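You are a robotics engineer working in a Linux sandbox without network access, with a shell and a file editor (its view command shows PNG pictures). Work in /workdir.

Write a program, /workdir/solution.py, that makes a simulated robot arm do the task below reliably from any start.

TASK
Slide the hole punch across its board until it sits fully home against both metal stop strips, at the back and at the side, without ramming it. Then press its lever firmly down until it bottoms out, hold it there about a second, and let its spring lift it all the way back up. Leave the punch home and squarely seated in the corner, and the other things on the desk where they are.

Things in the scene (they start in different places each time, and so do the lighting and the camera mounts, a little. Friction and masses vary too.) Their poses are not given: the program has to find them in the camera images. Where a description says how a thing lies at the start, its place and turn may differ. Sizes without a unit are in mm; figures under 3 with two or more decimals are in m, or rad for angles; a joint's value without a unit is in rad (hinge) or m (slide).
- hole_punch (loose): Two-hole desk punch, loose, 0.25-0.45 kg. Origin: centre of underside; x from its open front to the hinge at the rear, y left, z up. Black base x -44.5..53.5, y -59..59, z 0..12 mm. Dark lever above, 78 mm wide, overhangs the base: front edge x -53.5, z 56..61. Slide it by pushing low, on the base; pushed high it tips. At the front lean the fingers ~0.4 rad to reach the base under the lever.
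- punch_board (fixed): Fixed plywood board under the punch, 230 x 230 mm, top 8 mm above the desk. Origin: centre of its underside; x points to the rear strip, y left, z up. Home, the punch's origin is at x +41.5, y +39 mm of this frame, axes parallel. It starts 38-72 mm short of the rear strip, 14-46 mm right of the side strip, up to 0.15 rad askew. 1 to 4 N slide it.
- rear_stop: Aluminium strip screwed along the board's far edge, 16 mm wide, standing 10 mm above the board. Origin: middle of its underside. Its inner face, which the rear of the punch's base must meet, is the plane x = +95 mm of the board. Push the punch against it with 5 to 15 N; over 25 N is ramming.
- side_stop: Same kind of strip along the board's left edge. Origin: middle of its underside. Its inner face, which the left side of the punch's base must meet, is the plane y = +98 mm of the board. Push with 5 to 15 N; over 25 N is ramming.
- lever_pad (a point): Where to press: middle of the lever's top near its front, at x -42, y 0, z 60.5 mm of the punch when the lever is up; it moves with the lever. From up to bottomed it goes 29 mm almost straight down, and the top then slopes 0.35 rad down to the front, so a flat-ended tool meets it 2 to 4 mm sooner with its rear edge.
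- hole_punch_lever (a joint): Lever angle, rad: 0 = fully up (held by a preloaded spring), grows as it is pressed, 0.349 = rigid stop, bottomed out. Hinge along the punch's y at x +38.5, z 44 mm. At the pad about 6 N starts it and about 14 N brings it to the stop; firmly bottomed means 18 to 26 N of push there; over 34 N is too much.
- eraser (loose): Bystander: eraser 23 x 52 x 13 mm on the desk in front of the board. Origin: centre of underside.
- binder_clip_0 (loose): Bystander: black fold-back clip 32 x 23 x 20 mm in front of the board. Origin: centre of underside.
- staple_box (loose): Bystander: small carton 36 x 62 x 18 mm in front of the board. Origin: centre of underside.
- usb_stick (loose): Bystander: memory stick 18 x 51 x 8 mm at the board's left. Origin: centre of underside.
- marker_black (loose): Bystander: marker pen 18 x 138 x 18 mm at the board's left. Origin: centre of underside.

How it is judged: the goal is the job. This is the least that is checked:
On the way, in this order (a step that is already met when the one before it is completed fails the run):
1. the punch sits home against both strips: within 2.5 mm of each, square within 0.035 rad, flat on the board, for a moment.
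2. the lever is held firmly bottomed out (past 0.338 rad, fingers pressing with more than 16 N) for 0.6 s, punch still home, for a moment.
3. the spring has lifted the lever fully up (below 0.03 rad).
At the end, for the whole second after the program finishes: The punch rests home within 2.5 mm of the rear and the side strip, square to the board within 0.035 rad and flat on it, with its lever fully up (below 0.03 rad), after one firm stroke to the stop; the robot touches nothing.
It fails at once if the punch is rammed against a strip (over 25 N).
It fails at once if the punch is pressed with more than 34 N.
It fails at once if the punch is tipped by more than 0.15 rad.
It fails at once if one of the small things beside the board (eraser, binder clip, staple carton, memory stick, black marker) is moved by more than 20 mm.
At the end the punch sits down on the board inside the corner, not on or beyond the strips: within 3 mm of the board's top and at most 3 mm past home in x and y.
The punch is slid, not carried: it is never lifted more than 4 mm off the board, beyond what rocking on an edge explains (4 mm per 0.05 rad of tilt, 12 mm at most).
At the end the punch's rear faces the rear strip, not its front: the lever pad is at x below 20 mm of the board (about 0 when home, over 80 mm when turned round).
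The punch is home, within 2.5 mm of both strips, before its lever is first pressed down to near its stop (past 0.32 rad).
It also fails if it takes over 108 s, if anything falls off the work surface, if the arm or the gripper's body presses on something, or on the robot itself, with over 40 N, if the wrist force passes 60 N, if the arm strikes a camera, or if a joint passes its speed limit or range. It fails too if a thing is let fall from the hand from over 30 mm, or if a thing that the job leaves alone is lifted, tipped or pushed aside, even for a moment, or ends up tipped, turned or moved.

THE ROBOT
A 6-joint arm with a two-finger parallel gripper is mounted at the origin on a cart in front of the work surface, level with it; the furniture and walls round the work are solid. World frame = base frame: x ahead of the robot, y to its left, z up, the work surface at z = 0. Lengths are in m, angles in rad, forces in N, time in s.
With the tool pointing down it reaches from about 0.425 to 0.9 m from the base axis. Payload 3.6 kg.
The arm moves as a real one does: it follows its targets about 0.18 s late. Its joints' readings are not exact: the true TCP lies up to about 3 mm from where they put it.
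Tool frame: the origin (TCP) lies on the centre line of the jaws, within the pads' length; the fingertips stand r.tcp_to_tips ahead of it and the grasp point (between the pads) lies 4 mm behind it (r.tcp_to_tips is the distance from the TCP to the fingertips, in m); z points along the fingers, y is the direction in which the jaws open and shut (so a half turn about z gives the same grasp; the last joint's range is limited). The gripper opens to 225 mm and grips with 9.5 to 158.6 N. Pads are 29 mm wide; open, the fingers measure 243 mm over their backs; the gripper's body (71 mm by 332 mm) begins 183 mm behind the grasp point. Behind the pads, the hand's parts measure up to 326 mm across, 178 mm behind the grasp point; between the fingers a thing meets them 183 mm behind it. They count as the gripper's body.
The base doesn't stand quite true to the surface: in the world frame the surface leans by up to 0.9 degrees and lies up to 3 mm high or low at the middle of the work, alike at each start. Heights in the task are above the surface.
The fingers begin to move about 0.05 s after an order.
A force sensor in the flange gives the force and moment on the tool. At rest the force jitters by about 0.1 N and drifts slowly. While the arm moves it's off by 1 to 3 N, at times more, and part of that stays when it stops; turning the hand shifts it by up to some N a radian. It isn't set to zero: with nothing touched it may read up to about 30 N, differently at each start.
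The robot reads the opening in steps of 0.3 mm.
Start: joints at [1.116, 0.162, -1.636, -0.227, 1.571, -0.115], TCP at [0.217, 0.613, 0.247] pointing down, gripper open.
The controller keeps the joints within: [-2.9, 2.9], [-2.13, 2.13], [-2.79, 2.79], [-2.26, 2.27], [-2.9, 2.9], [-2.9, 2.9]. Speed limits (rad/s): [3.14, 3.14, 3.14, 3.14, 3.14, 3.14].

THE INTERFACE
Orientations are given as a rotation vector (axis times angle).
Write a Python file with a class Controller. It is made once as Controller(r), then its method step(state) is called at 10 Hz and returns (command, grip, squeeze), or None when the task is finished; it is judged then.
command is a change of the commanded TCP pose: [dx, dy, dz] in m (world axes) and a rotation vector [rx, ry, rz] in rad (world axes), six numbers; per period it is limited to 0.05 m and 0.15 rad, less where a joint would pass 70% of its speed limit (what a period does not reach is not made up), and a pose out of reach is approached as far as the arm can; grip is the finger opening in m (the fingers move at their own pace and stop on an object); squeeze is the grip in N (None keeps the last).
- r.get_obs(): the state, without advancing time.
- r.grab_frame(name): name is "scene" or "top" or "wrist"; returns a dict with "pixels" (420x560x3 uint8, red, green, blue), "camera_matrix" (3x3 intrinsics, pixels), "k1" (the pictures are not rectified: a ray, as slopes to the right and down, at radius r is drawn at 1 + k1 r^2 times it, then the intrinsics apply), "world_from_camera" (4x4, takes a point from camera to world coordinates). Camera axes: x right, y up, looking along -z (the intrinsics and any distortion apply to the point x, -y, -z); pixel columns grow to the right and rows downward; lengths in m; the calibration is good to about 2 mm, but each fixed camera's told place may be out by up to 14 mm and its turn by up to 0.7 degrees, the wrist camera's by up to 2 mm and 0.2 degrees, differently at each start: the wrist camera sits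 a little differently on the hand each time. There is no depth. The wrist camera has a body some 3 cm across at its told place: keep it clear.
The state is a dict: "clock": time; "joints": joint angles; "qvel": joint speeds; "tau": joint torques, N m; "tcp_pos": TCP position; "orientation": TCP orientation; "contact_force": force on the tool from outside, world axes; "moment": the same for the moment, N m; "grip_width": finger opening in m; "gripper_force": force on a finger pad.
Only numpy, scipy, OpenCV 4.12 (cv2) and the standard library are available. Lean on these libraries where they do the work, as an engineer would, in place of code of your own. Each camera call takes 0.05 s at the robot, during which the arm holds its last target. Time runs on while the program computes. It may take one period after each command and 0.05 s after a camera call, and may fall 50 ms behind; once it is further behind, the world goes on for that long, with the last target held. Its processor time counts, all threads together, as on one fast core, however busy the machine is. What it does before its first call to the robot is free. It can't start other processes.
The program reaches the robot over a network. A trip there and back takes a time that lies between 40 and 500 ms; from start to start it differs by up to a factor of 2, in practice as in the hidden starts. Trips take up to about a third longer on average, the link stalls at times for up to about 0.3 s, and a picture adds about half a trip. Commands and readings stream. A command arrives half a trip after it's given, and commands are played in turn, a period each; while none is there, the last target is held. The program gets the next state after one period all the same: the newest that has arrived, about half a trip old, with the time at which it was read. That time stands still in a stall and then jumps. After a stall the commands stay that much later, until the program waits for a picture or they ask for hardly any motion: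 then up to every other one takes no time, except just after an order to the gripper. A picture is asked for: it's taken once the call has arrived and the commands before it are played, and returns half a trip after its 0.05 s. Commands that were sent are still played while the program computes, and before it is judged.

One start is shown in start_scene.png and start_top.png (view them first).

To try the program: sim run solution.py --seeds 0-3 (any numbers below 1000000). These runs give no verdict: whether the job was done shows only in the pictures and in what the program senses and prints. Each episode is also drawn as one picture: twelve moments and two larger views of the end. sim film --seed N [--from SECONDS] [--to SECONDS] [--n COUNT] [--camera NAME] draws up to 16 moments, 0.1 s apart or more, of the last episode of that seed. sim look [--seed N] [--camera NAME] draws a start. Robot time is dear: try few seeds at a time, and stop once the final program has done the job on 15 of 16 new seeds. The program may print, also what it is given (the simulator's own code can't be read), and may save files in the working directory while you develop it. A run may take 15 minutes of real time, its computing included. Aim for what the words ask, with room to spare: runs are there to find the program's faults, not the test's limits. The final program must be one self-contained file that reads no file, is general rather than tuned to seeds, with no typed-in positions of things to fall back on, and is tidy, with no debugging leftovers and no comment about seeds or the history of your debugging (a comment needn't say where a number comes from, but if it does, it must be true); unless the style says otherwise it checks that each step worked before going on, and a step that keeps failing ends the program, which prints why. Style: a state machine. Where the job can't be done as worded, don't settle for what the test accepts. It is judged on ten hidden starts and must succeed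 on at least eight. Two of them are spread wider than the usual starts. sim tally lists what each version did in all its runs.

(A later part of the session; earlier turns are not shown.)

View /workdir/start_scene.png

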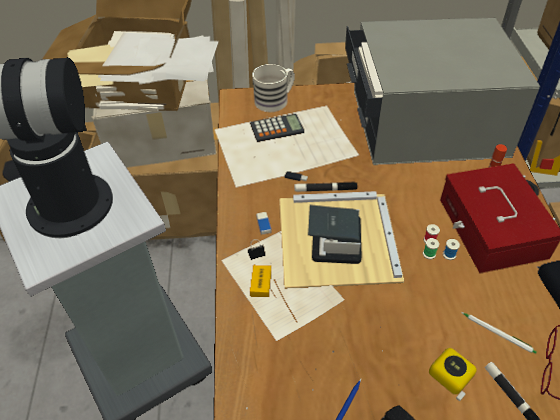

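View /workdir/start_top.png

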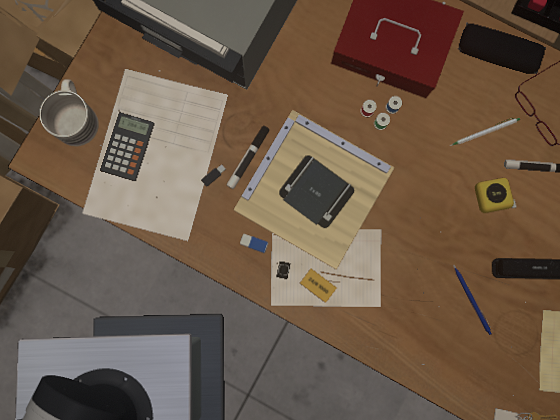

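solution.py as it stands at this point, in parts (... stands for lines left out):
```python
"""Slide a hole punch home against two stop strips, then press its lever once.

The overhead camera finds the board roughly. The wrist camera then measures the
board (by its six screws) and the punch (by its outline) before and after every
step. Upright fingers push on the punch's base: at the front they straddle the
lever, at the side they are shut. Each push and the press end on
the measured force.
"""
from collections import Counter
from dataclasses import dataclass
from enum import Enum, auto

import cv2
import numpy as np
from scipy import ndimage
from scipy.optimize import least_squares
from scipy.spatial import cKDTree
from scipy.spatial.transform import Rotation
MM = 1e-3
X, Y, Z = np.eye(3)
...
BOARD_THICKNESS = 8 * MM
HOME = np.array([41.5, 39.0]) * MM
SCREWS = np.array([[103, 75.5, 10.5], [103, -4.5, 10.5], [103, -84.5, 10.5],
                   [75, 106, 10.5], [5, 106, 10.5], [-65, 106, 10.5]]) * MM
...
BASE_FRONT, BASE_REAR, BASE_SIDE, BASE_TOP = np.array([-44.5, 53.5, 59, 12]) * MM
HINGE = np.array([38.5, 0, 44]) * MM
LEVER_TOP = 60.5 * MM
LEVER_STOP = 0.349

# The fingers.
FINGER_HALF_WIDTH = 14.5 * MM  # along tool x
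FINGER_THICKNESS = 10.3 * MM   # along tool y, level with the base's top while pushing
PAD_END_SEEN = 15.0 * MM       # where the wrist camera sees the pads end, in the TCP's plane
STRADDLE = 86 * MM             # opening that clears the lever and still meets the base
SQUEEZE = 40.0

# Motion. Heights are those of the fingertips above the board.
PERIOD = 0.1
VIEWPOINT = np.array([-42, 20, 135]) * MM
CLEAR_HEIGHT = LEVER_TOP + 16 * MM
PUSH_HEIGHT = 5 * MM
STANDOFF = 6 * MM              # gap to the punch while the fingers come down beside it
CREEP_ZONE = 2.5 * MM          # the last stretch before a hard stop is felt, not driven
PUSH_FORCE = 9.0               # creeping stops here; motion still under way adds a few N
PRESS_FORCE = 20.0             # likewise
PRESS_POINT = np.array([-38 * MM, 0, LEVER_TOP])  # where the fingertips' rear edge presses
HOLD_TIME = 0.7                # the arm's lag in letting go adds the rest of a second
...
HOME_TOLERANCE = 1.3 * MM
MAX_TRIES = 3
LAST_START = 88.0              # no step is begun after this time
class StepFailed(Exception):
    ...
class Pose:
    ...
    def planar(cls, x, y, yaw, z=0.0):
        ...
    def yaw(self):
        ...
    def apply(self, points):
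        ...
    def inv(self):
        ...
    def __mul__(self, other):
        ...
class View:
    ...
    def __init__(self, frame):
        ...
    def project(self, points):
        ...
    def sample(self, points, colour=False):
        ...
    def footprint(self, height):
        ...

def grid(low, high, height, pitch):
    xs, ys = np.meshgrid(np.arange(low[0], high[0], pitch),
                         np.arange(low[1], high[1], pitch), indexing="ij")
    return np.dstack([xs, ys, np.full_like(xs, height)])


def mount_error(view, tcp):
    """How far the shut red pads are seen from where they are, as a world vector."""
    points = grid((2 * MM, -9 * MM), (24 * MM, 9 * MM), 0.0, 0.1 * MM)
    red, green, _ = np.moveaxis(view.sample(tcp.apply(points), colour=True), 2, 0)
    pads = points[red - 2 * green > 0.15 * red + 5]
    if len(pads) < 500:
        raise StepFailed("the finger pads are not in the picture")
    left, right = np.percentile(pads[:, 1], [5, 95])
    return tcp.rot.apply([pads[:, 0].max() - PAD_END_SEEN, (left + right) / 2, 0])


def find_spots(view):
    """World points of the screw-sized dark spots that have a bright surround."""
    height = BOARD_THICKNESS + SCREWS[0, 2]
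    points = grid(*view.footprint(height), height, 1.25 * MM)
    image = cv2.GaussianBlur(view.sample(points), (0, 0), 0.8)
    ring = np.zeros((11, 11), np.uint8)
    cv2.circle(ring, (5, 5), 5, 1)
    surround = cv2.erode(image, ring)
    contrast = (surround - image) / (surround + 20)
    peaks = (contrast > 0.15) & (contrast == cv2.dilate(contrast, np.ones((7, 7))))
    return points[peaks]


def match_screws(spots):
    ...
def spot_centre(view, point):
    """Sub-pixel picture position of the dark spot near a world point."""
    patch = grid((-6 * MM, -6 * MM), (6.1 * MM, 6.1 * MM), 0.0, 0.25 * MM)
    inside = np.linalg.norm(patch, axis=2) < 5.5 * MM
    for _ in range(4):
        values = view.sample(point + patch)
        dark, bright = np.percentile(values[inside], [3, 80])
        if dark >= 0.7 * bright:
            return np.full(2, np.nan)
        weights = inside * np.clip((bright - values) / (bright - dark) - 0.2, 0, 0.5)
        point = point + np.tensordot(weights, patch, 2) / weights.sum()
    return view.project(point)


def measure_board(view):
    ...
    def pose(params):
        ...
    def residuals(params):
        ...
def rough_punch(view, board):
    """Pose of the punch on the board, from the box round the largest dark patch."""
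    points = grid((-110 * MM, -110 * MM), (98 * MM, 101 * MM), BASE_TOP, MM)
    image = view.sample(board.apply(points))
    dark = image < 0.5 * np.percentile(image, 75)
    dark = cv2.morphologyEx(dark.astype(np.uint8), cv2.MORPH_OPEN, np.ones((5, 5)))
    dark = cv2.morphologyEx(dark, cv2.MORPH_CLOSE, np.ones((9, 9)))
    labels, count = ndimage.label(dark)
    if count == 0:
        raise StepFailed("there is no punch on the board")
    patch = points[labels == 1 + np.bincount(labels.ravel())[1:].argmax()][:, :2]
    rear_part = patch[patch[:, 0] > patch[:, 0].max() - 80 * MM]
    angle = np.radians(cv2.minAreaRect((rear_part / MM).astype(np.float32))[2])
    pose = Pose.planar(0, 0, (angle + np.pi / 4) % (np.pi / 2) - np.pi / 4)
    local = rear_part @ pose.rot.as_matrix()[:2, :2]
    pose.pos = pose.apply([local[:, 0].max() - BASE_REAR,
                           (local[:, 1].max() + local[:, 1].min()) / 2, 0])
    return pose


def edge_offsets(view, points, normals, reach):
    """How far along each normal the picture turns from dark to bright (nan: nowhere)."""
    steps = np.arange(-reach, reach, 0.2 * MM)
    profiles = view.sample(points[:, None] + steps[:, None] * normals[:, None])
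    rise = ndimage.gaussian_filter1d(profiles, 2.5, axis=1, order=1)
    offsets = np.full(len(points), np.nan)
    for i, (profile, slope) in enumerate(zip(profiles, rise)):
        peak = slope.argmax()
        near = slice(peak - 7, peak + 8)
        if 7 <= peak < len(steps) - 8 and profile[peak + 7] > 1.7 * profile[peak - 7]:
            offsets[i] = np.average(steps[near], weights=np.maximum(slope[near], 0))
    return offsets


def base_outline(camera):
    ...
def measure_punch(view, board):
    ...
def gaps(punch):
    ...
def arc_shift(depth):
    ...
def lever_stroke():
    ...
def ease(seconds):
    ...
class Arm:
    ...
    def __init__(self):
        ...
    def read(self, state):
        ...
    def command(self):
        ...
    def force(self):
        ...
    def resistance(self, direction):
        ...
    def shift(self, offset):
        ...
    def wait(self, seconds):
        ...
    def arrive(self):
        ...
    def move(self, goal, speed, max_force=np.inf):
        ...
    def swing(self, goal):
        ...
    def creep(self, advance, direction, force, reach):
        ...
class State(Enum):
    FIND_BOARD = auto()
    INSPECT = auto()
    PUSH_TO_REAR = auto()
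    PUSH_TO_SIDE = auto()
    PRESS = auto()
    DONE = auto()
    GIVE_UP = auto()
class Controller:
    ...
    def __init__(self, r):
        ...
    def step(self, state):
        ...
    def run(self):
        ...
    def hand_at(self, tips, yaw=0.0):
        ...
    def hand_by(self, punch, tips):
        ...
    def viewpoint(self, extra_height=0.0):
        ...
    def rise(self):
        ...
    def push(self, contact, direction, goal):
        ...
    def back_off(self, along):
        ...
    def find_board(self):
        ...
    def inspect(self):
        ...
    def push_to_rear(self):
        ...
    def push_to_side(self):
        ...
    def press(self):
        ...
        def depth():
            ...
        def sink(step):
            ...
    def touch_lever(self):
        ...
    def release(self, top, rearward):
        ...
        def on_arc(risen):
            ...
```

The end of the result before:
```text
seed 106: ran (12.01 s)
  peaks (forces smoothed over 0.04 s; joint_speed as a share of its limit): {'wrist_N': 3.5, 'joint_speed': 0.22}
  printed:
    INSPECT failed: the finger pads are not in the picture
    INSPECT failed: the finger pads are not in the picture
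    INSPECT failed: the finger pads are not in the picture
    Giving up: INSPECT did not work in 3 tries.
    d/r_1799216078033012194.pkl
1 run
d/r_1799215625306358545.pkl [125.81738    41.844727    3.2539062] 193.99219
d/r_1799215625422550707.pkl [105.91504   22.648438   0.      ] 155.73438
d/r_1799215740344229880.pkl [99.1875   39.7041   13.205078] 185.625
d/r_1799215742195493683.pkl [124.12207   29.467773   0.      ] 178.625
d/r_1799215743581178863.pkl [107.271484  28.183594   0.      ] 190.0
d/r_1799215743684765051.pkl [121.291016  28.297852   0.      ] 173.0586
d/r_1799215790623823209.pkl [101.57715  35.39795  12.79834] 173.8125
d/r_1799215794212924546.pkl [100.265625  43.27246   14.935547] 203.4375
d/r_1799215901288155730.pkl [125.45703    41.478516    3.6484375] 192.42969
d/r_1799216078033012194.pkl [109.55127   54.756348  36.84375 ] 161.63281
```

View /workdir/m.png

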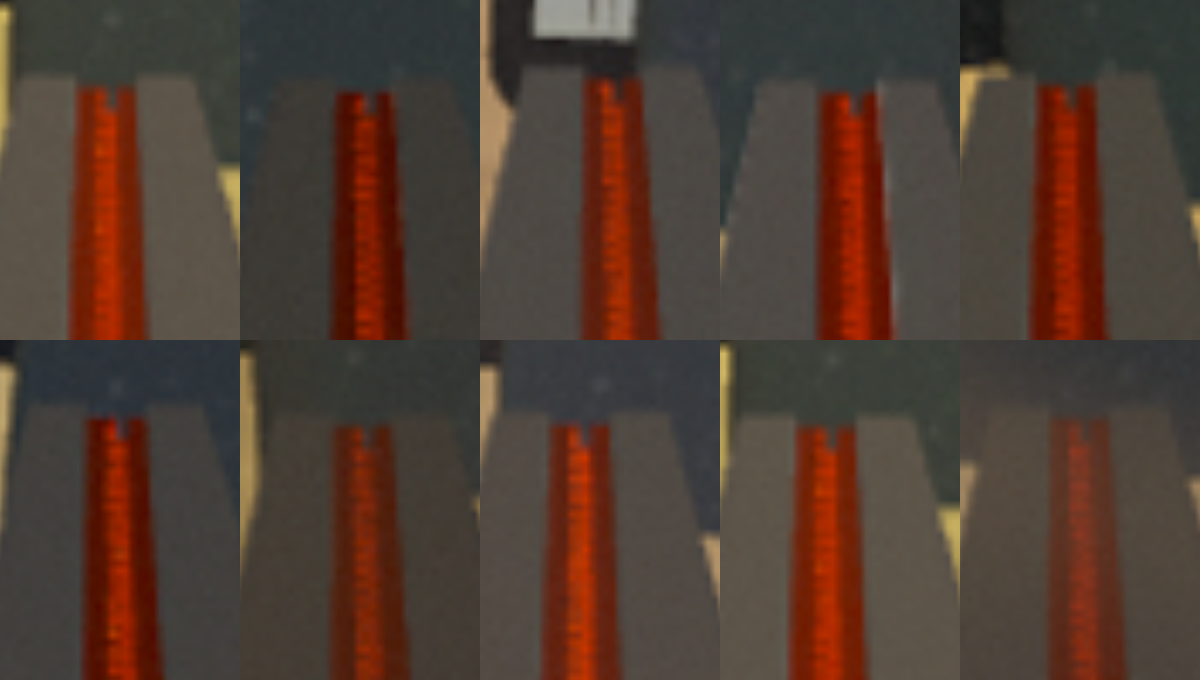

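```bash
cd /workdir; python -c "
from solution import *
import pickle
log,fr=pickle.load(open('d/r_1799216078033012194.pkl','rb'))
cv2.imwrite('m.png',cv2.resize(np.vstack([np.hstack([f['pixels'] for n,f in fr[:2]]),np.hstack([f['pixels'] for n,f in fr[2:4]])]),None,fx=1.5,fy=1.5)[...,::-1])
for n,f in fr[1:]:
    v=View(f);b=measure_board(v);p=measure_punch(v,b);print(b.pos,p.pos,p.yaw)
"
```

View /workdir/m.png

```text
[ 0.42332778 -0.3469795   0.00500764] [ 0.00303213 -0.00247255  0.        ] -0.09281090375767632
[ 0.42341543 -0.34690739  0.00521563] [ 0.00302559 -0.00247606  0.        ] -0.09201188817017518
[ 0.42346037 -0.34680909  0.00484487] [ 0.00294096 -0.00248355  0.        ] -0.0921014747937076
```

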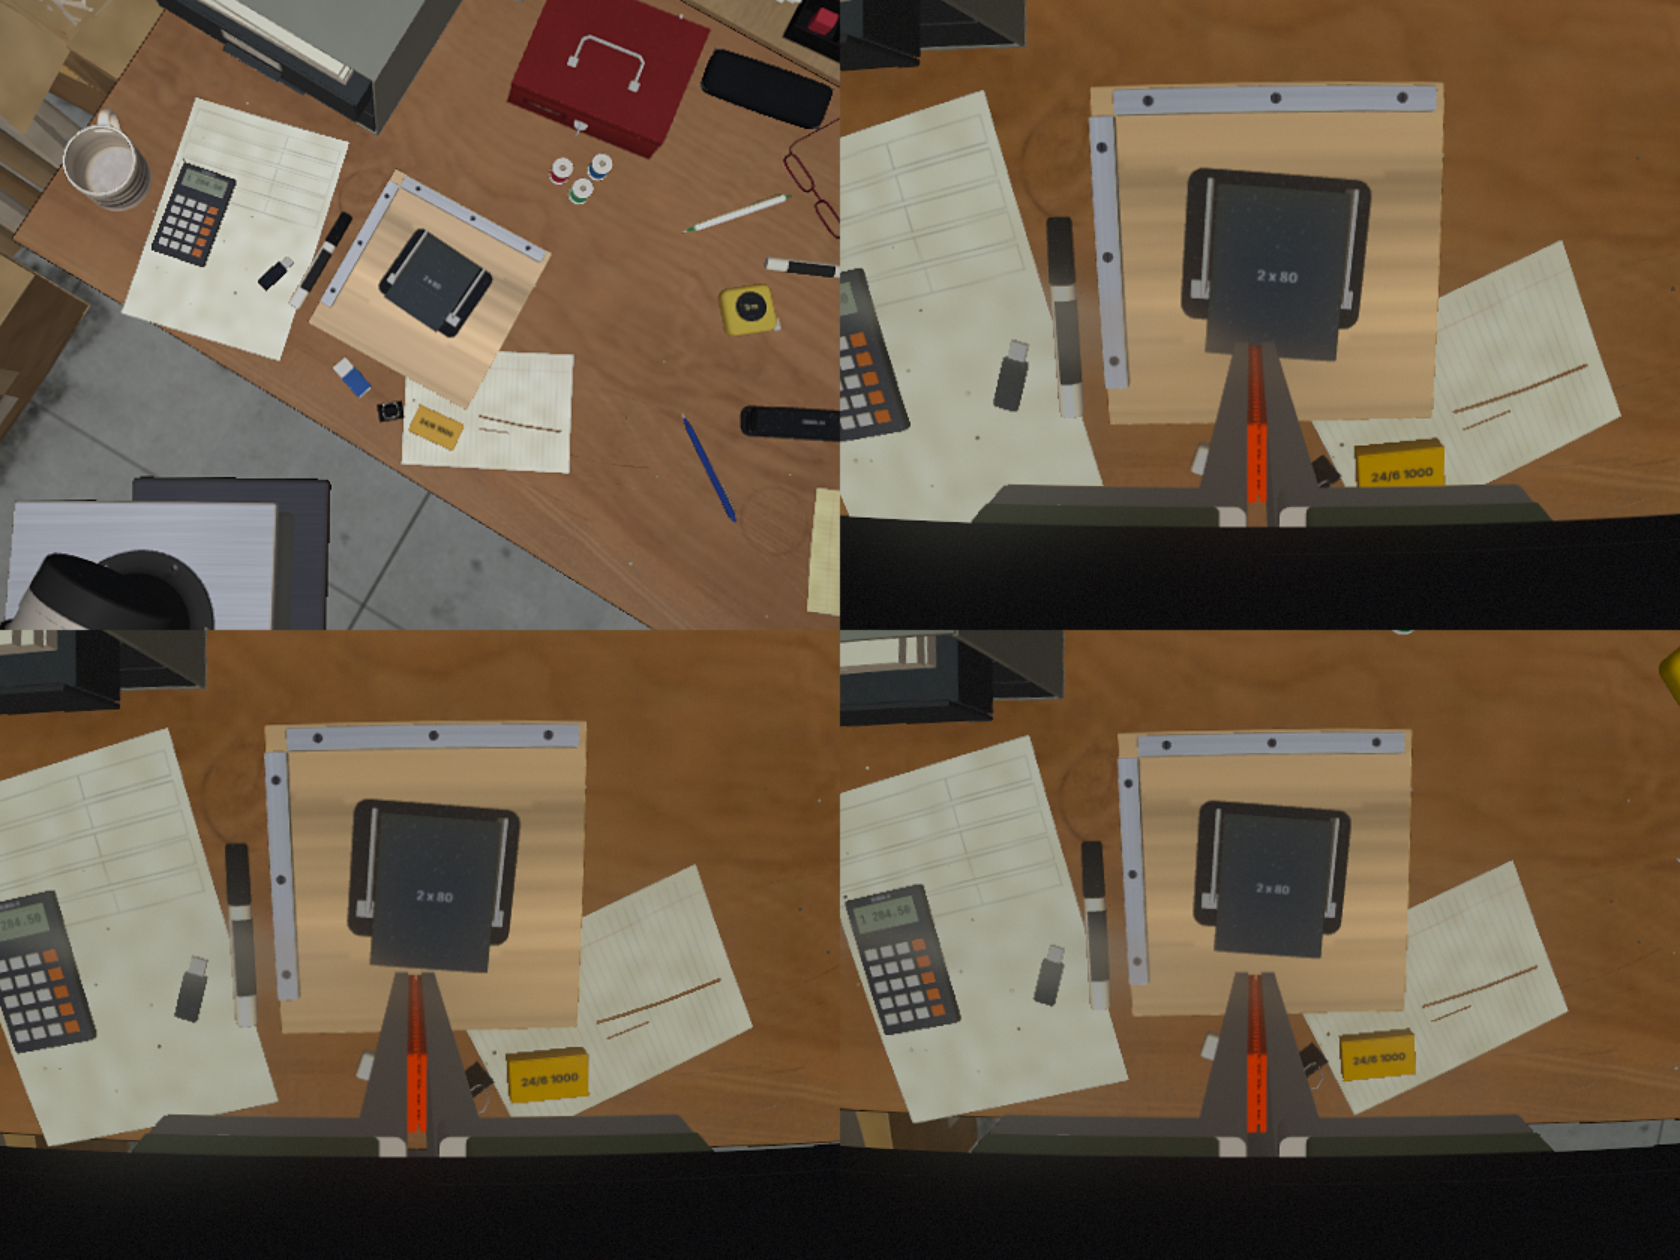

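```bash
cd /workdir; cp solution.py sol_v1.py; python - <<'E'
s=open('solution.py').read()
def rep(a,b):
    global s
    assert a in s,a
    s=s.replace(a,b)
rep('''    red, green, _ = np.moveaxis(view.sample(tcp.apply(points), colour=True), 2, 0)
    pads = points[red - 2 * green > 0.15 * red + 5]
    if len(pads) < 500:
        raise StepFailed("the finger pads are not in the picture")
    left, right = np.percentile(pads[:, 1], [5, 95])
''','''    # This mix of the colours is near zero for both grey and wood.
    redness = cv2.GaussianBlur(view.sample(tcp.apply(points), colour=True) @ [1, -2, 1], (0, 0), 3)
    background, peak = np.percentile(redness, [35, 90])
    if peak - background < 6:
        raise StepFailed("the finger pads are not in the picture")
    pads = points[largest_patch(redness > (background + peak) / 2)]
    left, right = np.percentile(pads[:, 1], [5, 95])
''')
rep('''def mount_error(''','''def largest_patch(mask):
    labels, count = ndimage.label(mask)
    if count == 0:
        raise StepFailed("nothing stands out in the picture")
    return labels == 1 + np.bincount(labels.ravel())[1:].argmax()


def mount_error(''')
rep('''    labels, count = ndimage.label(dark)
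    if count == 0:
        raise StepFailed("there is no punch on the board")
    patch = points[labels == 1 + np.bincount(labels.ravel())[1:].argmax()][:, :2]
''','''    patch = points[largest_patch(dark)][:, :2]
''')
rep('''    dark = image < 0.5 * np.percentile(image, 75)
''','''    dark = image < np.percentile(image, [10, 70]) @ [0.55, 0.45]
''')
rep('''    peaks = (contrast > 0.15) & (contrast == cv2.dilate(contrast, np.ones((7, 7))))
    return points[peaks]
''','''    peaks = (contrast > 0.04) & (contrast == cv2.dilate(contrast, np.ones((7, 7))))
    return points[peaks][np.argsort(-contrast[peaks])[:150]]
''')
rep("World points of the screw-sized dark spots that have","World points of the clearest screw-sized dark spots that have")
rep("dark >= 0.7 * bright","dark >= 0.9 * bright")
rep("> 1.7 * profile","> 1.2 * profile")
rep('''lever, at the side they are shut. Each push and the press end on
the measured force.''','''lever, at the side they are shut. Each push, and the press, ends on the measured
force.''')
open('solution.py','w').write(s)
E
cat > sm.py <<'E'
import solution as N, sol_v1 as O, pickle,glob,time,cv2,numpy as np
from scipy.spatial.transform import Rotation
from collections import Counter
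np.set_printoptions(suppress=True,precision=2,linewidth=200)
rng=np.random.default_rng(1)
def smudge(f,c,a):
    p=f['pixels'].astype(np.float32);yy,xx=np.mgrid[:420,:560];s=rng.uniform(30,90)
    w=(a*np.exp(-((xx-c[0])**2+(yy-c[1])**2)/2/s**2))[...,None]
    veil=cv2.GaussianBlur(p,(0,0),rng.choice([6,15,30]))*rng.uniform(.8,1)+rng.uniform(0,45)
    return dict(f,pixels=np.clip(p*(1-w)+w*veil+rng.normal(0,1.5,p.shape),0,255).astype(np.uint8))
def wrist(M,f,T):
    v=M.View(f);e=M.mount_error(v,T);b=M.measure_board(v);p=M.measure_punch(v,b)
    return np.r_[T.rot.inv().apply(e)[:2],(b*p).pos,p.pos[:2],p.yaw*.06]*1e3
fails=Counter();errs={'N':[],'O':[]};tt=[]
for n in sorted(glob.glob('d/r_*.pkl')):
    log,fr=pickle.load(open(n,'rb'))
    idx=[i for i,l in enumerate(log) if l['tag']=='inspect']
    top=fr[0][1];t=time.time();sp=N.find_spots(N.View(top));ref=N.match_screws(sp);tt.append((len(sp),time.time()-t))
    for k in range(6):
        g=smudge(top,N.View(top).project(ref.apply(N.SCREWS[k])),rng.uniform(.4,.75))
        for nm,M in(('N',N),('O',O)):
            try:
                if np.linalg.norm(M.match_screws(M.find_spots(M.View(g))).pos-ref.pos)>.006: fails[nm,'top wrong']+=1
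            except M.StepFailed: fails[nm,'top']+=1
    for j in (0,len(idx)-1):
        st=log[idx[j]+1]['st'];T=N.Pose(st['tcp_pos'],Rotation.from_rotvec(st['orientation']));f=fr[1+j][1]
        r=wrist(N,f,T)
        try: print(r,r-wrist(O,f,T))
        except O.StepFailed: print(r)
        for k in range(10):
            g=smudge(f,(rng.uniform(170,390),rng.uniform(50,270)),rng.uniform(.4,.75))
            for nm,M in(('N',N),('O',O)):
                try: errs[nm].append(wrist(M,g,T)-r)
                except M.StepFailed as e: fails[nm,str(e)]+=1
print(fails,tt)
for k,e in errs.items(): e=np.abs(e);print(k,len(e),np.percentile(e,95,axis=0),e.max(0))
E
python sm.py
```

```text
[   0.2    -1.35  359.59 -369.68    3.75  -19.07    6.73   -1.68] [ 0.2 -0.  -0.  -0.  -0.   0.  -0.  -0. ]
[   0.1    -1.45  427.05 -357.61    4.22   41.76   38.8    -0.02] [ 0.5 -0.1  0.   0.   0.   0.   0.  -0. ]
[  -0.2     0.6   462.33 -368.87    4.17   -9.3    16.43   -7.97] [ 0.2  0.   0.   0.   0.  -0.   0.  -0. ]
[  -0.4     0.7   517.11 -379.26    4.43   41.66   39.13    0.  ] [ 0.2  0.1  0.  -0.   0.   0.  -0.   0. ]
[   1.2     1.45  400.87 -341.36    4.85  -11.13   -5.04   -3.32] [ 0.3  -0.05  0.   -0.    0.    0.    0.   -0.  ]
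[   1.      1.45  467.46 -324.17    5.33   41.65   39.02   -0.11] [ 0.4  -0.15 -0.    0.   -0.   -0.    0.   -0.  ]
[  -0.3     1.15  410.34 -340.64    3.38  -24.64   22.6    -6.6 ] [ 0.2   0.05 -0.    0.   -0.   -0.   -0.    0.  ]
[  -0.4     1.1   473.76 -366.64    3.59   41.78   39.17    0.06] [0.3 0.  0.  0.  0.  0.  0.  0. ]
[   0.3    -1.4   382.39 -396.44    2.72  -12.22   -2.54    6.15] [ 0.1  -0.05 -0.    0.   -0.   -0.   -0.   -0.  ]
[   0.2    -1.4   450.23 -391.82    3.12   41.77   39.01    0.02] [ 0.2  0.   0.  -0.  -0.   0.  -0.   0. ]
[   1.3    -0.2   425.76 -364.68    5.57  -17.69    0.57   -6.95] [ 0.3  0.   0.  -0.   0.   0.   0.   0. ]
[   1.     -0.15  496.28 -364.88    5.95   41.54   39.      0.1 ] [ 0.2  0.  -0.   0.  -0.  -0.   0.   0. ]
[   0.4     0.45  412.23 -280.88    4.61   -7.93   10.72    3.86] [ 0.5  -0.35 -0.    0.   -0.   -0.    0.    0.  ]
[   0.2     0.4   468.2  -270.66    4.87   41.6    39.02   -0.  ] [ 0.4 -0.   0.  -0.   0.   0.   0.  -0. ]
[   0.7    -2.    394.61 -359.77    5.08  -10.29   -2.09   -2.78] [ 0.5 -0.1 -0.   0.   0.  -0.  -0.   0. ]
[   0.4    -1.95  460.61 -356.8     5.33   41.6    38.93    0.05] [ 0.4  -0.15  0.    0.    0.    0.    0.    0.  ]
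[   0.2    -1.4   359.59 -369.65    3.74  -19.08    6.73   -1.66] [ 0.2  -0.05  0.   -0.    0.    0.    0.    0.  ]
[   0.1    -1.4   426.21 -358.05    4.19   41.06   38.12   -0.01] [ 0.5  -0.05  0.    0.    0.    0.    0.    0.  ]
[   1.1     0.15  424.88 -350.57    5.      3.04   -2.47   -5.57]
[   0.9     0.1   424.93 -350.37    4.83    2.95   -2.48   -5.53]
Counter({('O', 'the finger pads are not in the picture'): 52, ('O', "the punch's outline is not clear"): 10, ('O', "the screws do not fit the board's pattern"): 1}) [(150, 0.19202160835266113), (150, 0.13103199005126953), (150, 0.11647629737854004), (150, 0.11859631538391113), (150, 0.14491772651672363), (150, 0.13071608543395996), (150, 0.15304350852966309), (150, 0.09736084938049316), (150, 0.19920897483825684), (150, 0.17448663711547852)]
N 200 [0.1  0.1  0.02 0.01 0.09 0.03 0.02 0.02] [0.2  0.5  0.04 0.03 0.22 0.07 0.07 0.04]
O 137 [3.2  0.31 0.02 0.01 0.09 0.03 0.03 0.02] [6.2  0.65 0.1  0.06 0.51 0.14 0.04 0.07]
```

```bash
cd /workdir; sed -i 's/PAD_END_SEEN = 15.0/PAD_END_SEEN = 15.3/' solution.py; sim run solution.py --seeds 106; sim run solution.py --seeds 200-207 | grep -v drawn
```

```text
seed 106: ran (56.68 s, 0.07 s of it while the program computed)
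  peaks (forces smoothed over 0.04 s; joint_speed as a share of its limit): {'wrist_N': 24.74, 'joint_speed': 0.22}
  printed:
      6.2 s: gaps 44.0 mm at the rear, 46.4 mm at the side, skew -0.093 rad
     16.4 s: pushed against the strip with 11.9 N
     20.1 s: gaps 0.0 mm at the rear, 41.3 mm at the side, skew -0.002 rad
     33.2 s: pushed against the strip with 9.3 N
     37.5 s: gaps 0.1 mm at the rear, 0.1 mm at the side, skew 0.001 rad
     49.0 s: held the lever 28.8 mm down with 23.7 N
     55.2 s: gaps 0.1 mm at the rear, 0.1 mm at the side, skew 0.001 rad
    Done: the punch is home and was pressed once.
seed 106 drawn, picture: /workdir/pics/film_30_106.png
1 run
seed 200: ran (55.68 s, 0.11 s of it while the program computed)
  peaks (forces smoothed over 0.04 s; joint_speed as a share of its limit): {'wrist_N': 23.91, 'joint_speed': 0.21}
  printed:
      5.8 s: gaps 53.8 mm at the rear, 30.5 mm at the side, skew -0.037 rad
     17.3 s: pushed against the strip with 10.6 N
     20.8 s: gaps -0.0 mm at the rear, 27.4 mm at the side, skew 0.001 rad
     33.0 s: pushed against the strip with 9.1 N
     37.1 s: gaps -0.1 mm at the rear, 0.1 mm at the side, skew 0.002 rad
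     48.0 s: held the lever 28.7 mm down with 22.7 N
     54.3 s: gaps -0.1 mm at the rear, 0.1 mm at the side, skew 0.002 rad
    Done: the punch is home and was pressed once.
seed 201: ran (54.36 s, 0.09 s of it while the program computed)
  peaks (forces smoothed over 0.04 s; joint_speed as a share of its limit): {'wrist_N': 23.24, 'joint_speed': 0.21}
  printed:
      5.6 s: gaps 48.8 mm at the rear, 30.0 mm at the side, skew 0.014 rad
     16.3 s: pushed against the strip with 10.4 N
     19.8 s: gaps -0.1 mm at the rear, 28.5 mm at the side, skew -0.001 rad
     31.9 s: pushed against the strip with 9.2 N
     36.0 s: gaps -0.2 mm at the rear, -0.0 mm at the side, skew 0.000 rad
     46.9 s: held the lever 28.6 mm down with 22.5 N
     53.0 s: gaps -0.2 mm at the rear, 0.1 mm at the side, skew 0.002 rad
    Done: the punch is home and was pressed once.
seed 202: ran (54.88 s, 0.1 s of it while the program computed)
  peaks (forces smoothed over 0.04 s; joint_speed as a share of its limit): {'wrist_N': 25.01, 'joint_speed': 0.22}
  printed:
      6.0 s: gaps 67.1 mm at the rear, 37.3 mm at the side, skew 0.102 rad
     17.9 s: pushed against the strip with 9.8 N
     21.5 s: gaps -0.4 mm at the rear, 30.6 mm at the side, skew -0.000 rad
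     32.3 s: pushed against the strip with 9.6 N
     36.4 s: gaps -0.3 mm at the rear, 0.0 mm at the side, skew 0.000 rad
     47.3 s: held the lever 28.8 mm down with 23.2 N
     53.5 s: gaps -0.4 mm at the rear, 0.1 mm at the side, skew 0.000 rad
    Done: the punch is home and was pressed once.
seed 203: ran (54.15 s, 0.08 s of it while the program computed)
  peaks (forces smoothed over 0.04 s; joint_speed as a share of its limit): {'wrist_N': 24.66, 'joint_speed': 0.22}
  printed:
      5.7 s: gaps 61.6 mm at the rear, 19.3 mm at the side, skew -0.019 rad
     18.0 s: pushed against the strip with 11.6 N
     21.6 s: gaps -0.2 mm at the rear, 17.7 mm at the side, skew 0.001 rad
     31.7 s: pushed against the strip with 10.0 N
     35.9 s: gaps -0.0 mm at the rear, 0.1 mm at the side, skew -0.001 rad
     46.5 s: held the lever 28.7 mm down with 23.3 N
     52.7 s: gaps -0.1 mm at the rear, -0.0 mm at the side, skew -0.000 rad
    Done: the punch is home and was pressed once.
seed 204: ran (55.49 s, 0.11 s of it while the program computed)
  peaks (forces smoothed over 0.04 s; joint_speed as a share of its limit): {'wrist_N': 24.34, 'joint_speed': 0.21}
  printed:
      5.8 s: gaps 75.0 mm at the rear, 43.1 mm at the side, skew -0.068 rad
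     18.6 s: pushed against the strip with 11.2 N
     22.1 s: gaps -0.3 mm at the rear, 38.6 mm at the side, skew -0.001 rad
     33.0 s: pushed against the strip with 9.7 N
     37.1 s: gaps 0.1 mm at the rear, 0.1 mm at the side, skew 0.001 rad
     48.1 s: held the lever 28.8 mm down with 22.9 N
     54.1 s: gaps -0.2 mm at the rear, 0.0 mm at the side, skew 0.000 rad
    Done: the punch is home and was pressed once.
seed 205: ran (55.93 s, 0.06 s of it while the program computed)
  peaks (forces smoothed over 0.04 s; joint_speed as a share of its limit): {'wrist_N': 23.92, 'joint_speed': 0.21}
  printed:
      5.6 s: gaps 64.1 mm at the rear, 48.0 mm at the side, skew -0.122 rad
     16.7 s: pushed against the strip with 10.5 N
     20.2 s: gaps -0.1 mm at the rear, 40.8 mm at the side, skew -0.001 rad
     33.5 s: pushed against the strip with 9.2 N
     37.5 s: gaps 0.1 mm at the rear, 0.1 mm at the side, skew 0.002 rad
     48.3 s: held the lever 28.6 mm down with 22.4 N
     54.5 s: gaps 0.1 mm at the rear, 0.1 mm at the side, skew 0.001 rad
    Done: the punch is home and was pressed once.
seed 206: ran (54.89 s, 0.09 s of it while the program computed)
  peaks (forces smoothed over 0.04 s; joint_speed as a share of its limit): {'wrist_N': 24.96, 'joint_speed': 0.21}
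  printed:
      6.1 s: gaps 47.4 mm at the rear, 48.2 mm at the side, skew 0.109 rad
     16.7 s: pushed against the strip with 10.7 N
     20.4 s: gaps -0.4 mm at the rear, 41.9 mm at the side, skew -0.001 rad
     32.0 s: pushed against the strip with 10.2 N
     36.2 s: gaps -0.1 mm at the rear, 0.1 mm at the side, skew 0.001 rad
     47.3 s: held the lever 28.6 mm down with 23.3 N
     53.4 s: gaps -0.2 mm at the rear, 0.1 mm at the side, skew -0.000 rad
    Done: the punch is home and was pressed once.
seed 207: ran (53.48 s)
  peaks (forces smoothed over 0.04 s; joint_speed as a share of its limit): {'wrist_N': 23.5, 'joint_speed': 0.22}
  printed:
      5.7 s: gaps 47.4 mm at the rear, 34.1 mm at the side, skew -0.063 rad
     16.3 s: pushed against the strip with 11.3 N
     19.9 s: gaps -0.3 mm at the rear, 30.4 mm at the side, skew -0.003 rad
     30.6 s: pushed against the strip with 9.9 N
     34.8 s: gaps -0.1 mm at the rear, 0.1 mm at the side, skew 0.002 rad
     46.0 s: held the lever 28.7 mm down with 22.2 N
     52.1 s: gaps -0.3 mm at the rear, 0.1 mm at the side, skew 0.001 rad
    Done: the punch is home and was pressed once.
8 run
```

```bash
cd /workdir; sim run solution.py --seeds 208-215 | grep -v drawn; sim tally; python -c "
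import cv2,glob,numpy as np,re
fs=sorted([f for f in glob.glob('pics/film_*_2[01][0-9].png')],key=lambda f:f[-7:]);print(len(fs))
im=[cv2.imread(f)[675:1025,80:520] for f in fs]
cv2.imwrite('m.png',np.vstack([np.hstack(im[i:i+4]) for i in range(0,16,4)]))"
```

View /workdir/m.png

```text
seed 208: ran (52.84 s, 0.12 s of it while the program computed)
  peaks (forces smoothed over 0.04 s; joint_speed as a share of its limit): {'wrist_N': 23.84, 'joint_speed': 0.21}
  printed:
      5.7 s: gaps 47.7 mm at the rear, 27.8 mm at the side, skew 0.133 rad
     15.6 s: pushed against the strip with 10.5 N
     19.0 s: gaps -0.4 mm at the rear, 20.2 mm at the side, skew -0.000 rad
     30.3 s: pushed against the strip with 9.3 N
     34.5 s: gaps -0.2 mm at the rear, -0.1 mm at the side, skew 0.001 rad
     45.4 s: held the lever 28.4 mm down with 22.5 N
     51.4 s: gaps -0.1 mm at the rear, -0.1 mm at the side, skew -0.001 rad
    Done: the punch is home and was pressed once.
seed 209: ran (55.09 s, 0.11 s of it while the program computed)
  peaks (forces smoothed over 0.04 s; joint_speed as a share of its limit): {'wrist_N': 23.33, 'joint_speed': 0.21}
  printed:
      5.9 s: gaps 70.2 mm at the rear, 25.8 mm at the side, skew 0.063 rad
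     17.8 s: pushed against the strip with 11.4 N
     21.2 s: gaps -0.5 mm at the rear, 21.0 mm at the side, skew 0.001 rad
     32.5 s: pushed against the strip with 9.0 N
     36.6 s: gaps -0.2 mm at the rear, -0.0 mm at the side, skew 0.001 rad
     47.7 s: held the lever 28.5 mm down with 22.2 N
     53.7 s: gaps -0.2 mm at the rear, 0.0 mm at the side, skew 0.001 rad
    Done: the punch is home and was pressed once.
seed 210: ran (56.87 s, 0.13 s of it while the program computed)
  peaks (forces smoothed over 0.04 s; joint_speed as a share of its limit): {'wrist_N': 23.65, 'joint_speed': 0.22}
  printed:
      6.3 s: gaps 71.6 mm at the rear, 28.6 mm at the side, skew -0.011 rad
     18.9 s: pushed against the strip with 11.3 N
     22.5 s: gaps -0.2 mm at the rear, 26.7 mm at the side, skew -0.000 rad
     34.1 s: pushed against the strip with 9.5 N
     38.2 s: gaps 0.0 mm at the rear, 0.0 mm at the side, skew 0.001 rad
     49.4 s: held the lever 28.6 mm down with 22.6 N
     55.4 s: gaps -0.2 mm at the rear, 0.0 mm at the side, skew -0.000 rad
    Done: the punch is home and was pressed once.
seed 211: ran (55.07 s, 0.09 s of it while the program computed)
  peaks (forces smoothed over 0.04 s; joint_speed as a share of its limit): {'wrist_N': 24.22, 'joint_speed': 0.22}
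  printed:
      5.7 s: gaps 61.3 mm at the rear, 15.3 mm at the side, skew 0.020 rad
     17.9 s: pushed against the strip with 12.3 N
     21.6 s: gaps -0.3 mm at the rear, 13.9 mm at the side, skew -0.002 rad
     32.2 s: pushed against the strip with 9.4 N
     36.6 s: gaps -0.4 mm at the rear, 0.1 mm at the side, skew 0.000 rad
     47.4 s: held the lever 28.5 mm down with 23.4 N
     53.6 s: gaps -0.4 mm at the rear, 0.1 mm at the side, skew 0.001 rad
    Done: the punch is home and was pressed once.
seed 212: ran (57.18 s, 0.07 s of it while the program computed)
  peaks (forces smoothed over 0.04 s; joint_speed as a share of its limit): {'wrist_N': 24.17, 'joint_speed': 0.22}
  printed:
      5.9 s: gaps 67.8 mm at the rear, 43.7 mm at the side, skew 0.041 rad
     18.6 s: pushed against the strip with 10.8 N
     22.2 s: gaps -0.4 mm at the rear, 40.3 mm at the side, skew -0.001 rad
     34.4 s: pushed against the strip with 9.1 N
     38.5 s: gaps -0.1 mm at the rear, 0.1 mm at the side, skew 0.000 rad
     49.7 s: held the lever 28.7 mm down with 22.8 N
     55.8 s: gaps -0.1 mm at the rear, 0.1 mm at the side, skew -0.001 rad
    Done: the punch is home and was pressed once.
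seed 213: ran (54.73 s)
  peaks (forces smoothed over 0.04 s; joint_speed as a share of its limit): {'wrist_N': 24.87, 'joint_speed': 0.21}
  printed:
      6.1 s: gaps 65.1 mm at the rear, 25.8 mm at the side, skew -0.124 rad
     17.7 s: pushed against the strip with 11.7 N
     21.3 s: gaps -0.3 mm at the rear, 19.2 mm at the side, skew -0.000 rad
     31.6 s: pushed against the strip with 9.7 N
     35.8 s: gaps -0.1 mm at the rear, 0.1 mm at the side, skew 0.002 rad
     47.1 s: held the lever 28.8 mm down with 23.4 N
     53.3 s: gaps -0.1 mm at the rear, 0.0 mm at the side, skew 0.001 rad
    Done: the punch is home and was pressed once.
seed 214: ran (56.94 s, 0.07 s of it while the program computed)
  peaks (forces smoothed over 0.04 s; joint_speed as a share of its limit): {'wrist_N': 25.0, 'joint_speed': 0.22}
  printed:
      5.8 s: gaps 63.7 mm at the rear, 27.3 mm at the side, skew -0.144 rad
     18.2 s: pushed against the strip with 12.9 N
     21.9 s: gaps -0.1 mm at the rear, 19.3 mm at the side, skew 0.000 rad
     34.1 s: pushed against the strip with 9.3 N
     38.3 s: gaps 0.2 mm at the rear, 0.1 mm at the side, skew 0.001 rad
     49.4 s: held the lever 28.8 mm down with 23.1 N
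     55.5 s: gaps -0.2 mm at the rear, 0.1 mm at the side, skew 0.001 rad
    Done: the punch is home and was pressed once.
seed 215: ran (56.08 s, 0.07 s of it while the program computed)
  peaks (forces smoothed over 0.04 s; joint_speed as a share of its limit): {'wrist_N': 25.24, 'joint_speed': 0.21}
  printed:
      6.1 s: gaps 54.7 mm at the rear, 44.6 mm at the side, skew 0.023 rad
     18.3 s: pushed against the strip with 9.8 N
     21.8 s: gaps -0.6 mm at the rear, 42.7 mm at the side, skew -0.001 rad
     33.2 s: pushed against the strip with 9.5 N
     37.4 s: gaps -0.3 mm at the rear, -0.0 mm at the side, skew 0.001 rad
     48.5 s: held the lever 28.6 mm down with 23.4 N
     54.7 s: gaps -0.2 mm at the rear, 0.1 mm at the side, skew 0.001 rad
    Done: the punch is home and was pressed once.
8 run
version 1, e0.py: 1 runs, on seeds 0; peak wrist force 0 N, highest fall 0 mm, largest shift of a thing to be left alone 0 mm
version 2, e1.py: 1 runs, on seeds 0; peak wrist force 2 N, highest fall 0 mm, largest shift of a thing to be left alone 0 mm
version 3, e2.py: 1 runs, on seeds 1; peak wrist force 2 N, highest fall 0 mm, largest shift of a thing to be left alone 0 mm
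version 4, e3.py: 6 runs, on seeds 1-6; peak wrist force 2 N, highest fall 0 mm, largest shift of a thing to be left alone 0 mm
version 5, e4.py: 1 runs, on seeds 1; peak wrist force 2 N, highest fall 0 mm, largest shift of a thing to be left alone 0 mm
version 6, e2.py: 1 runs, on seeds 1; peak wrist force 34 N, highest fall 0 mm, largest shift of a thing to be left alone 0 mm
version 7, dev.py: 2 runs, on seeds 1-2; peak wrist force 25 N, highest fall 0 mm, largest shift of a thing to be left alone 0 mm
version 8, dev.py: 6 runs, on seeds 10-15; peak wrist force 25 N, highest fall 0 mm, largest shift of a thing to be left alone 0 mm
version 9, drag.py: 1 runs, on seeds 1; peak wrist force 25 N, highest fall 0 mm, largest shift of a thing to be left alone 0 mm
version 10, solution.py: 8 runs, on seeds 100-107; peak wrist force 26 N, highest fall 0 mm, largest shift of a thing to be left alone 0 mm
version 11, dev.py: 1 runs, on seeds 106; peak wrist force 4 N, highest fall 0 mm, largest shift of a thing to be left alone 0 mm
version 12, solution.py as it stands: 17 runs, on seeds 106,200-215; peak wrist force 25 N, highest fall 0 mm, largest shift of a thing to be left alone 0 mm
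16
```

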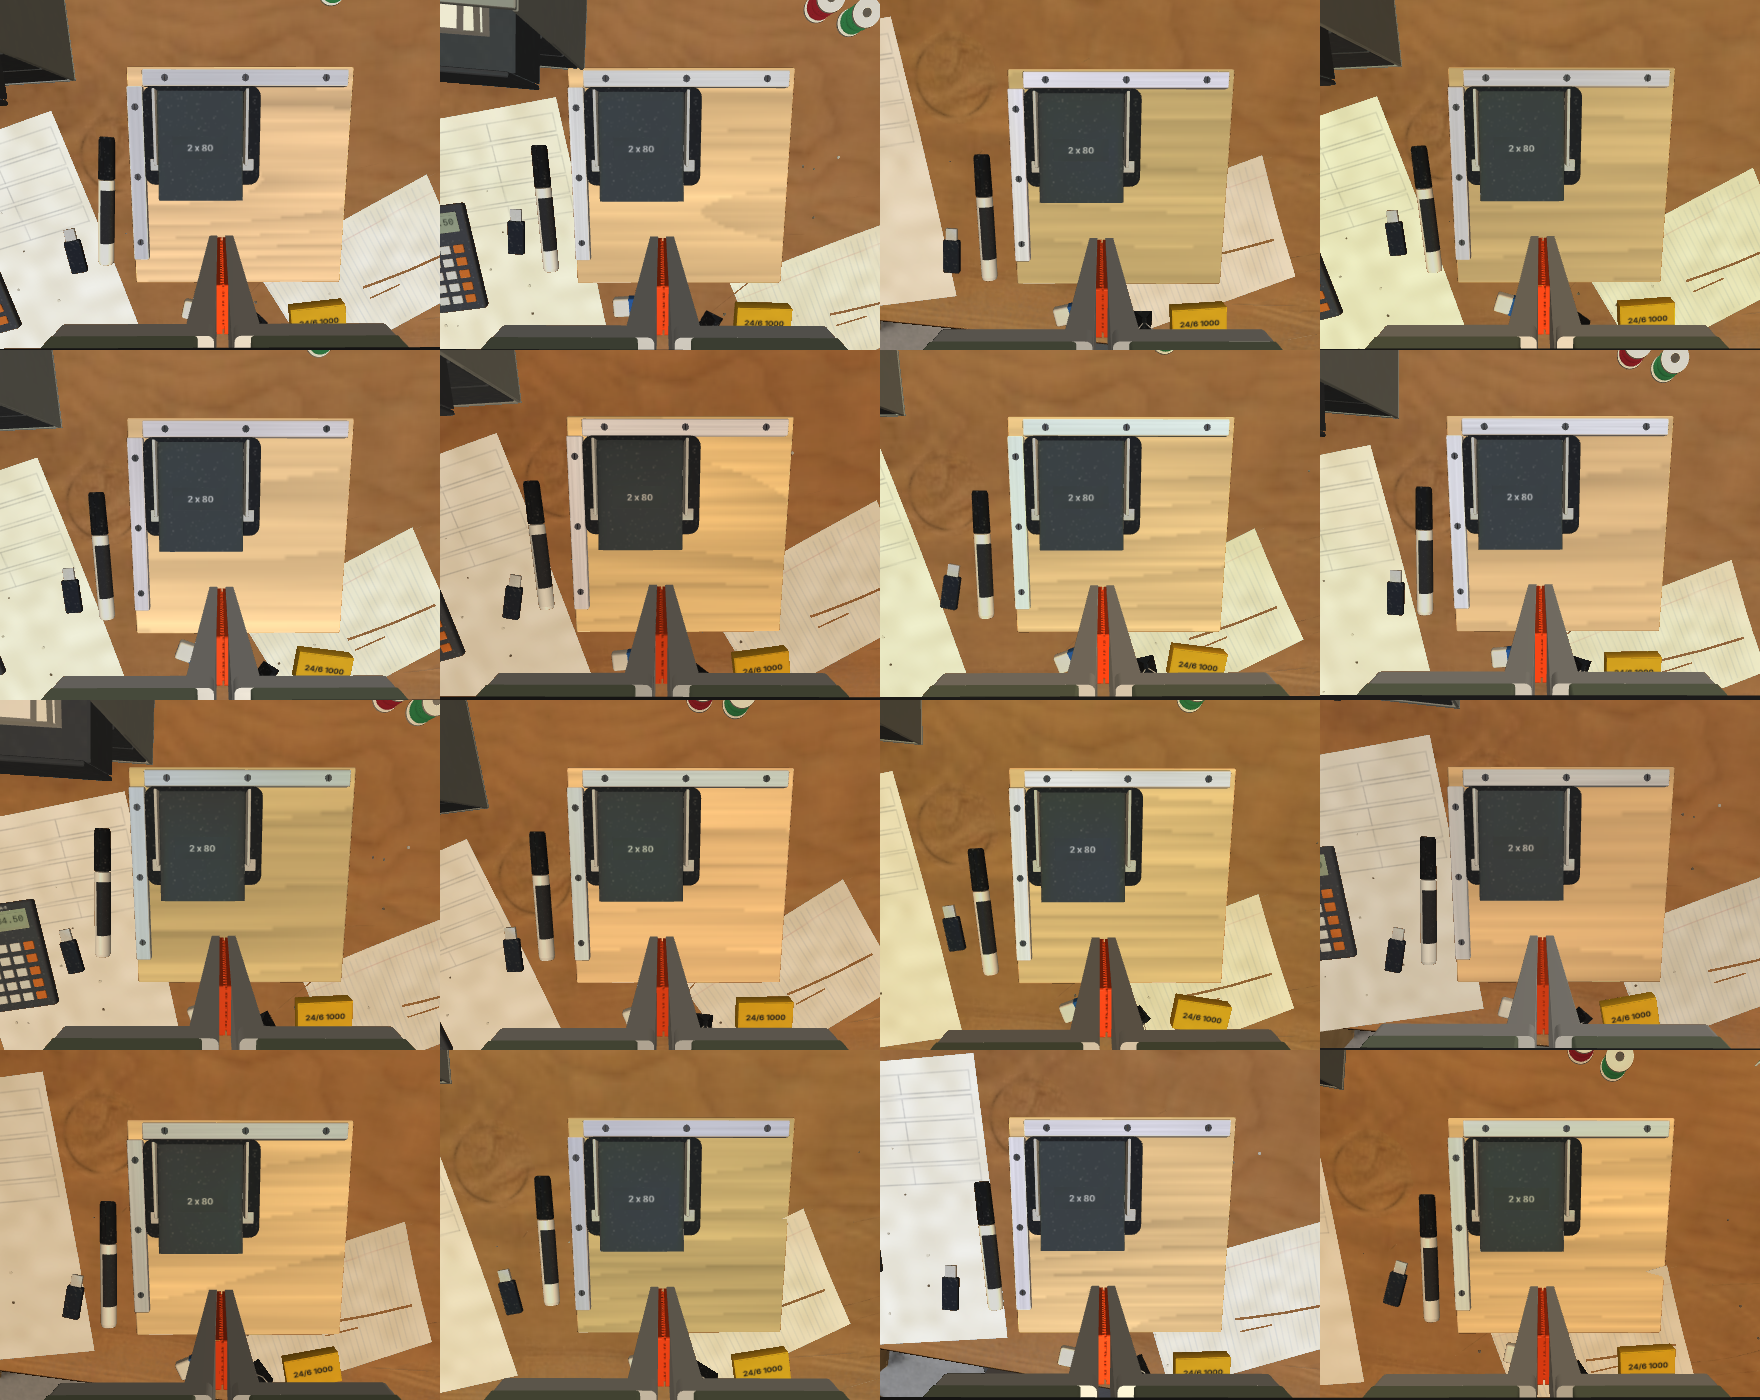

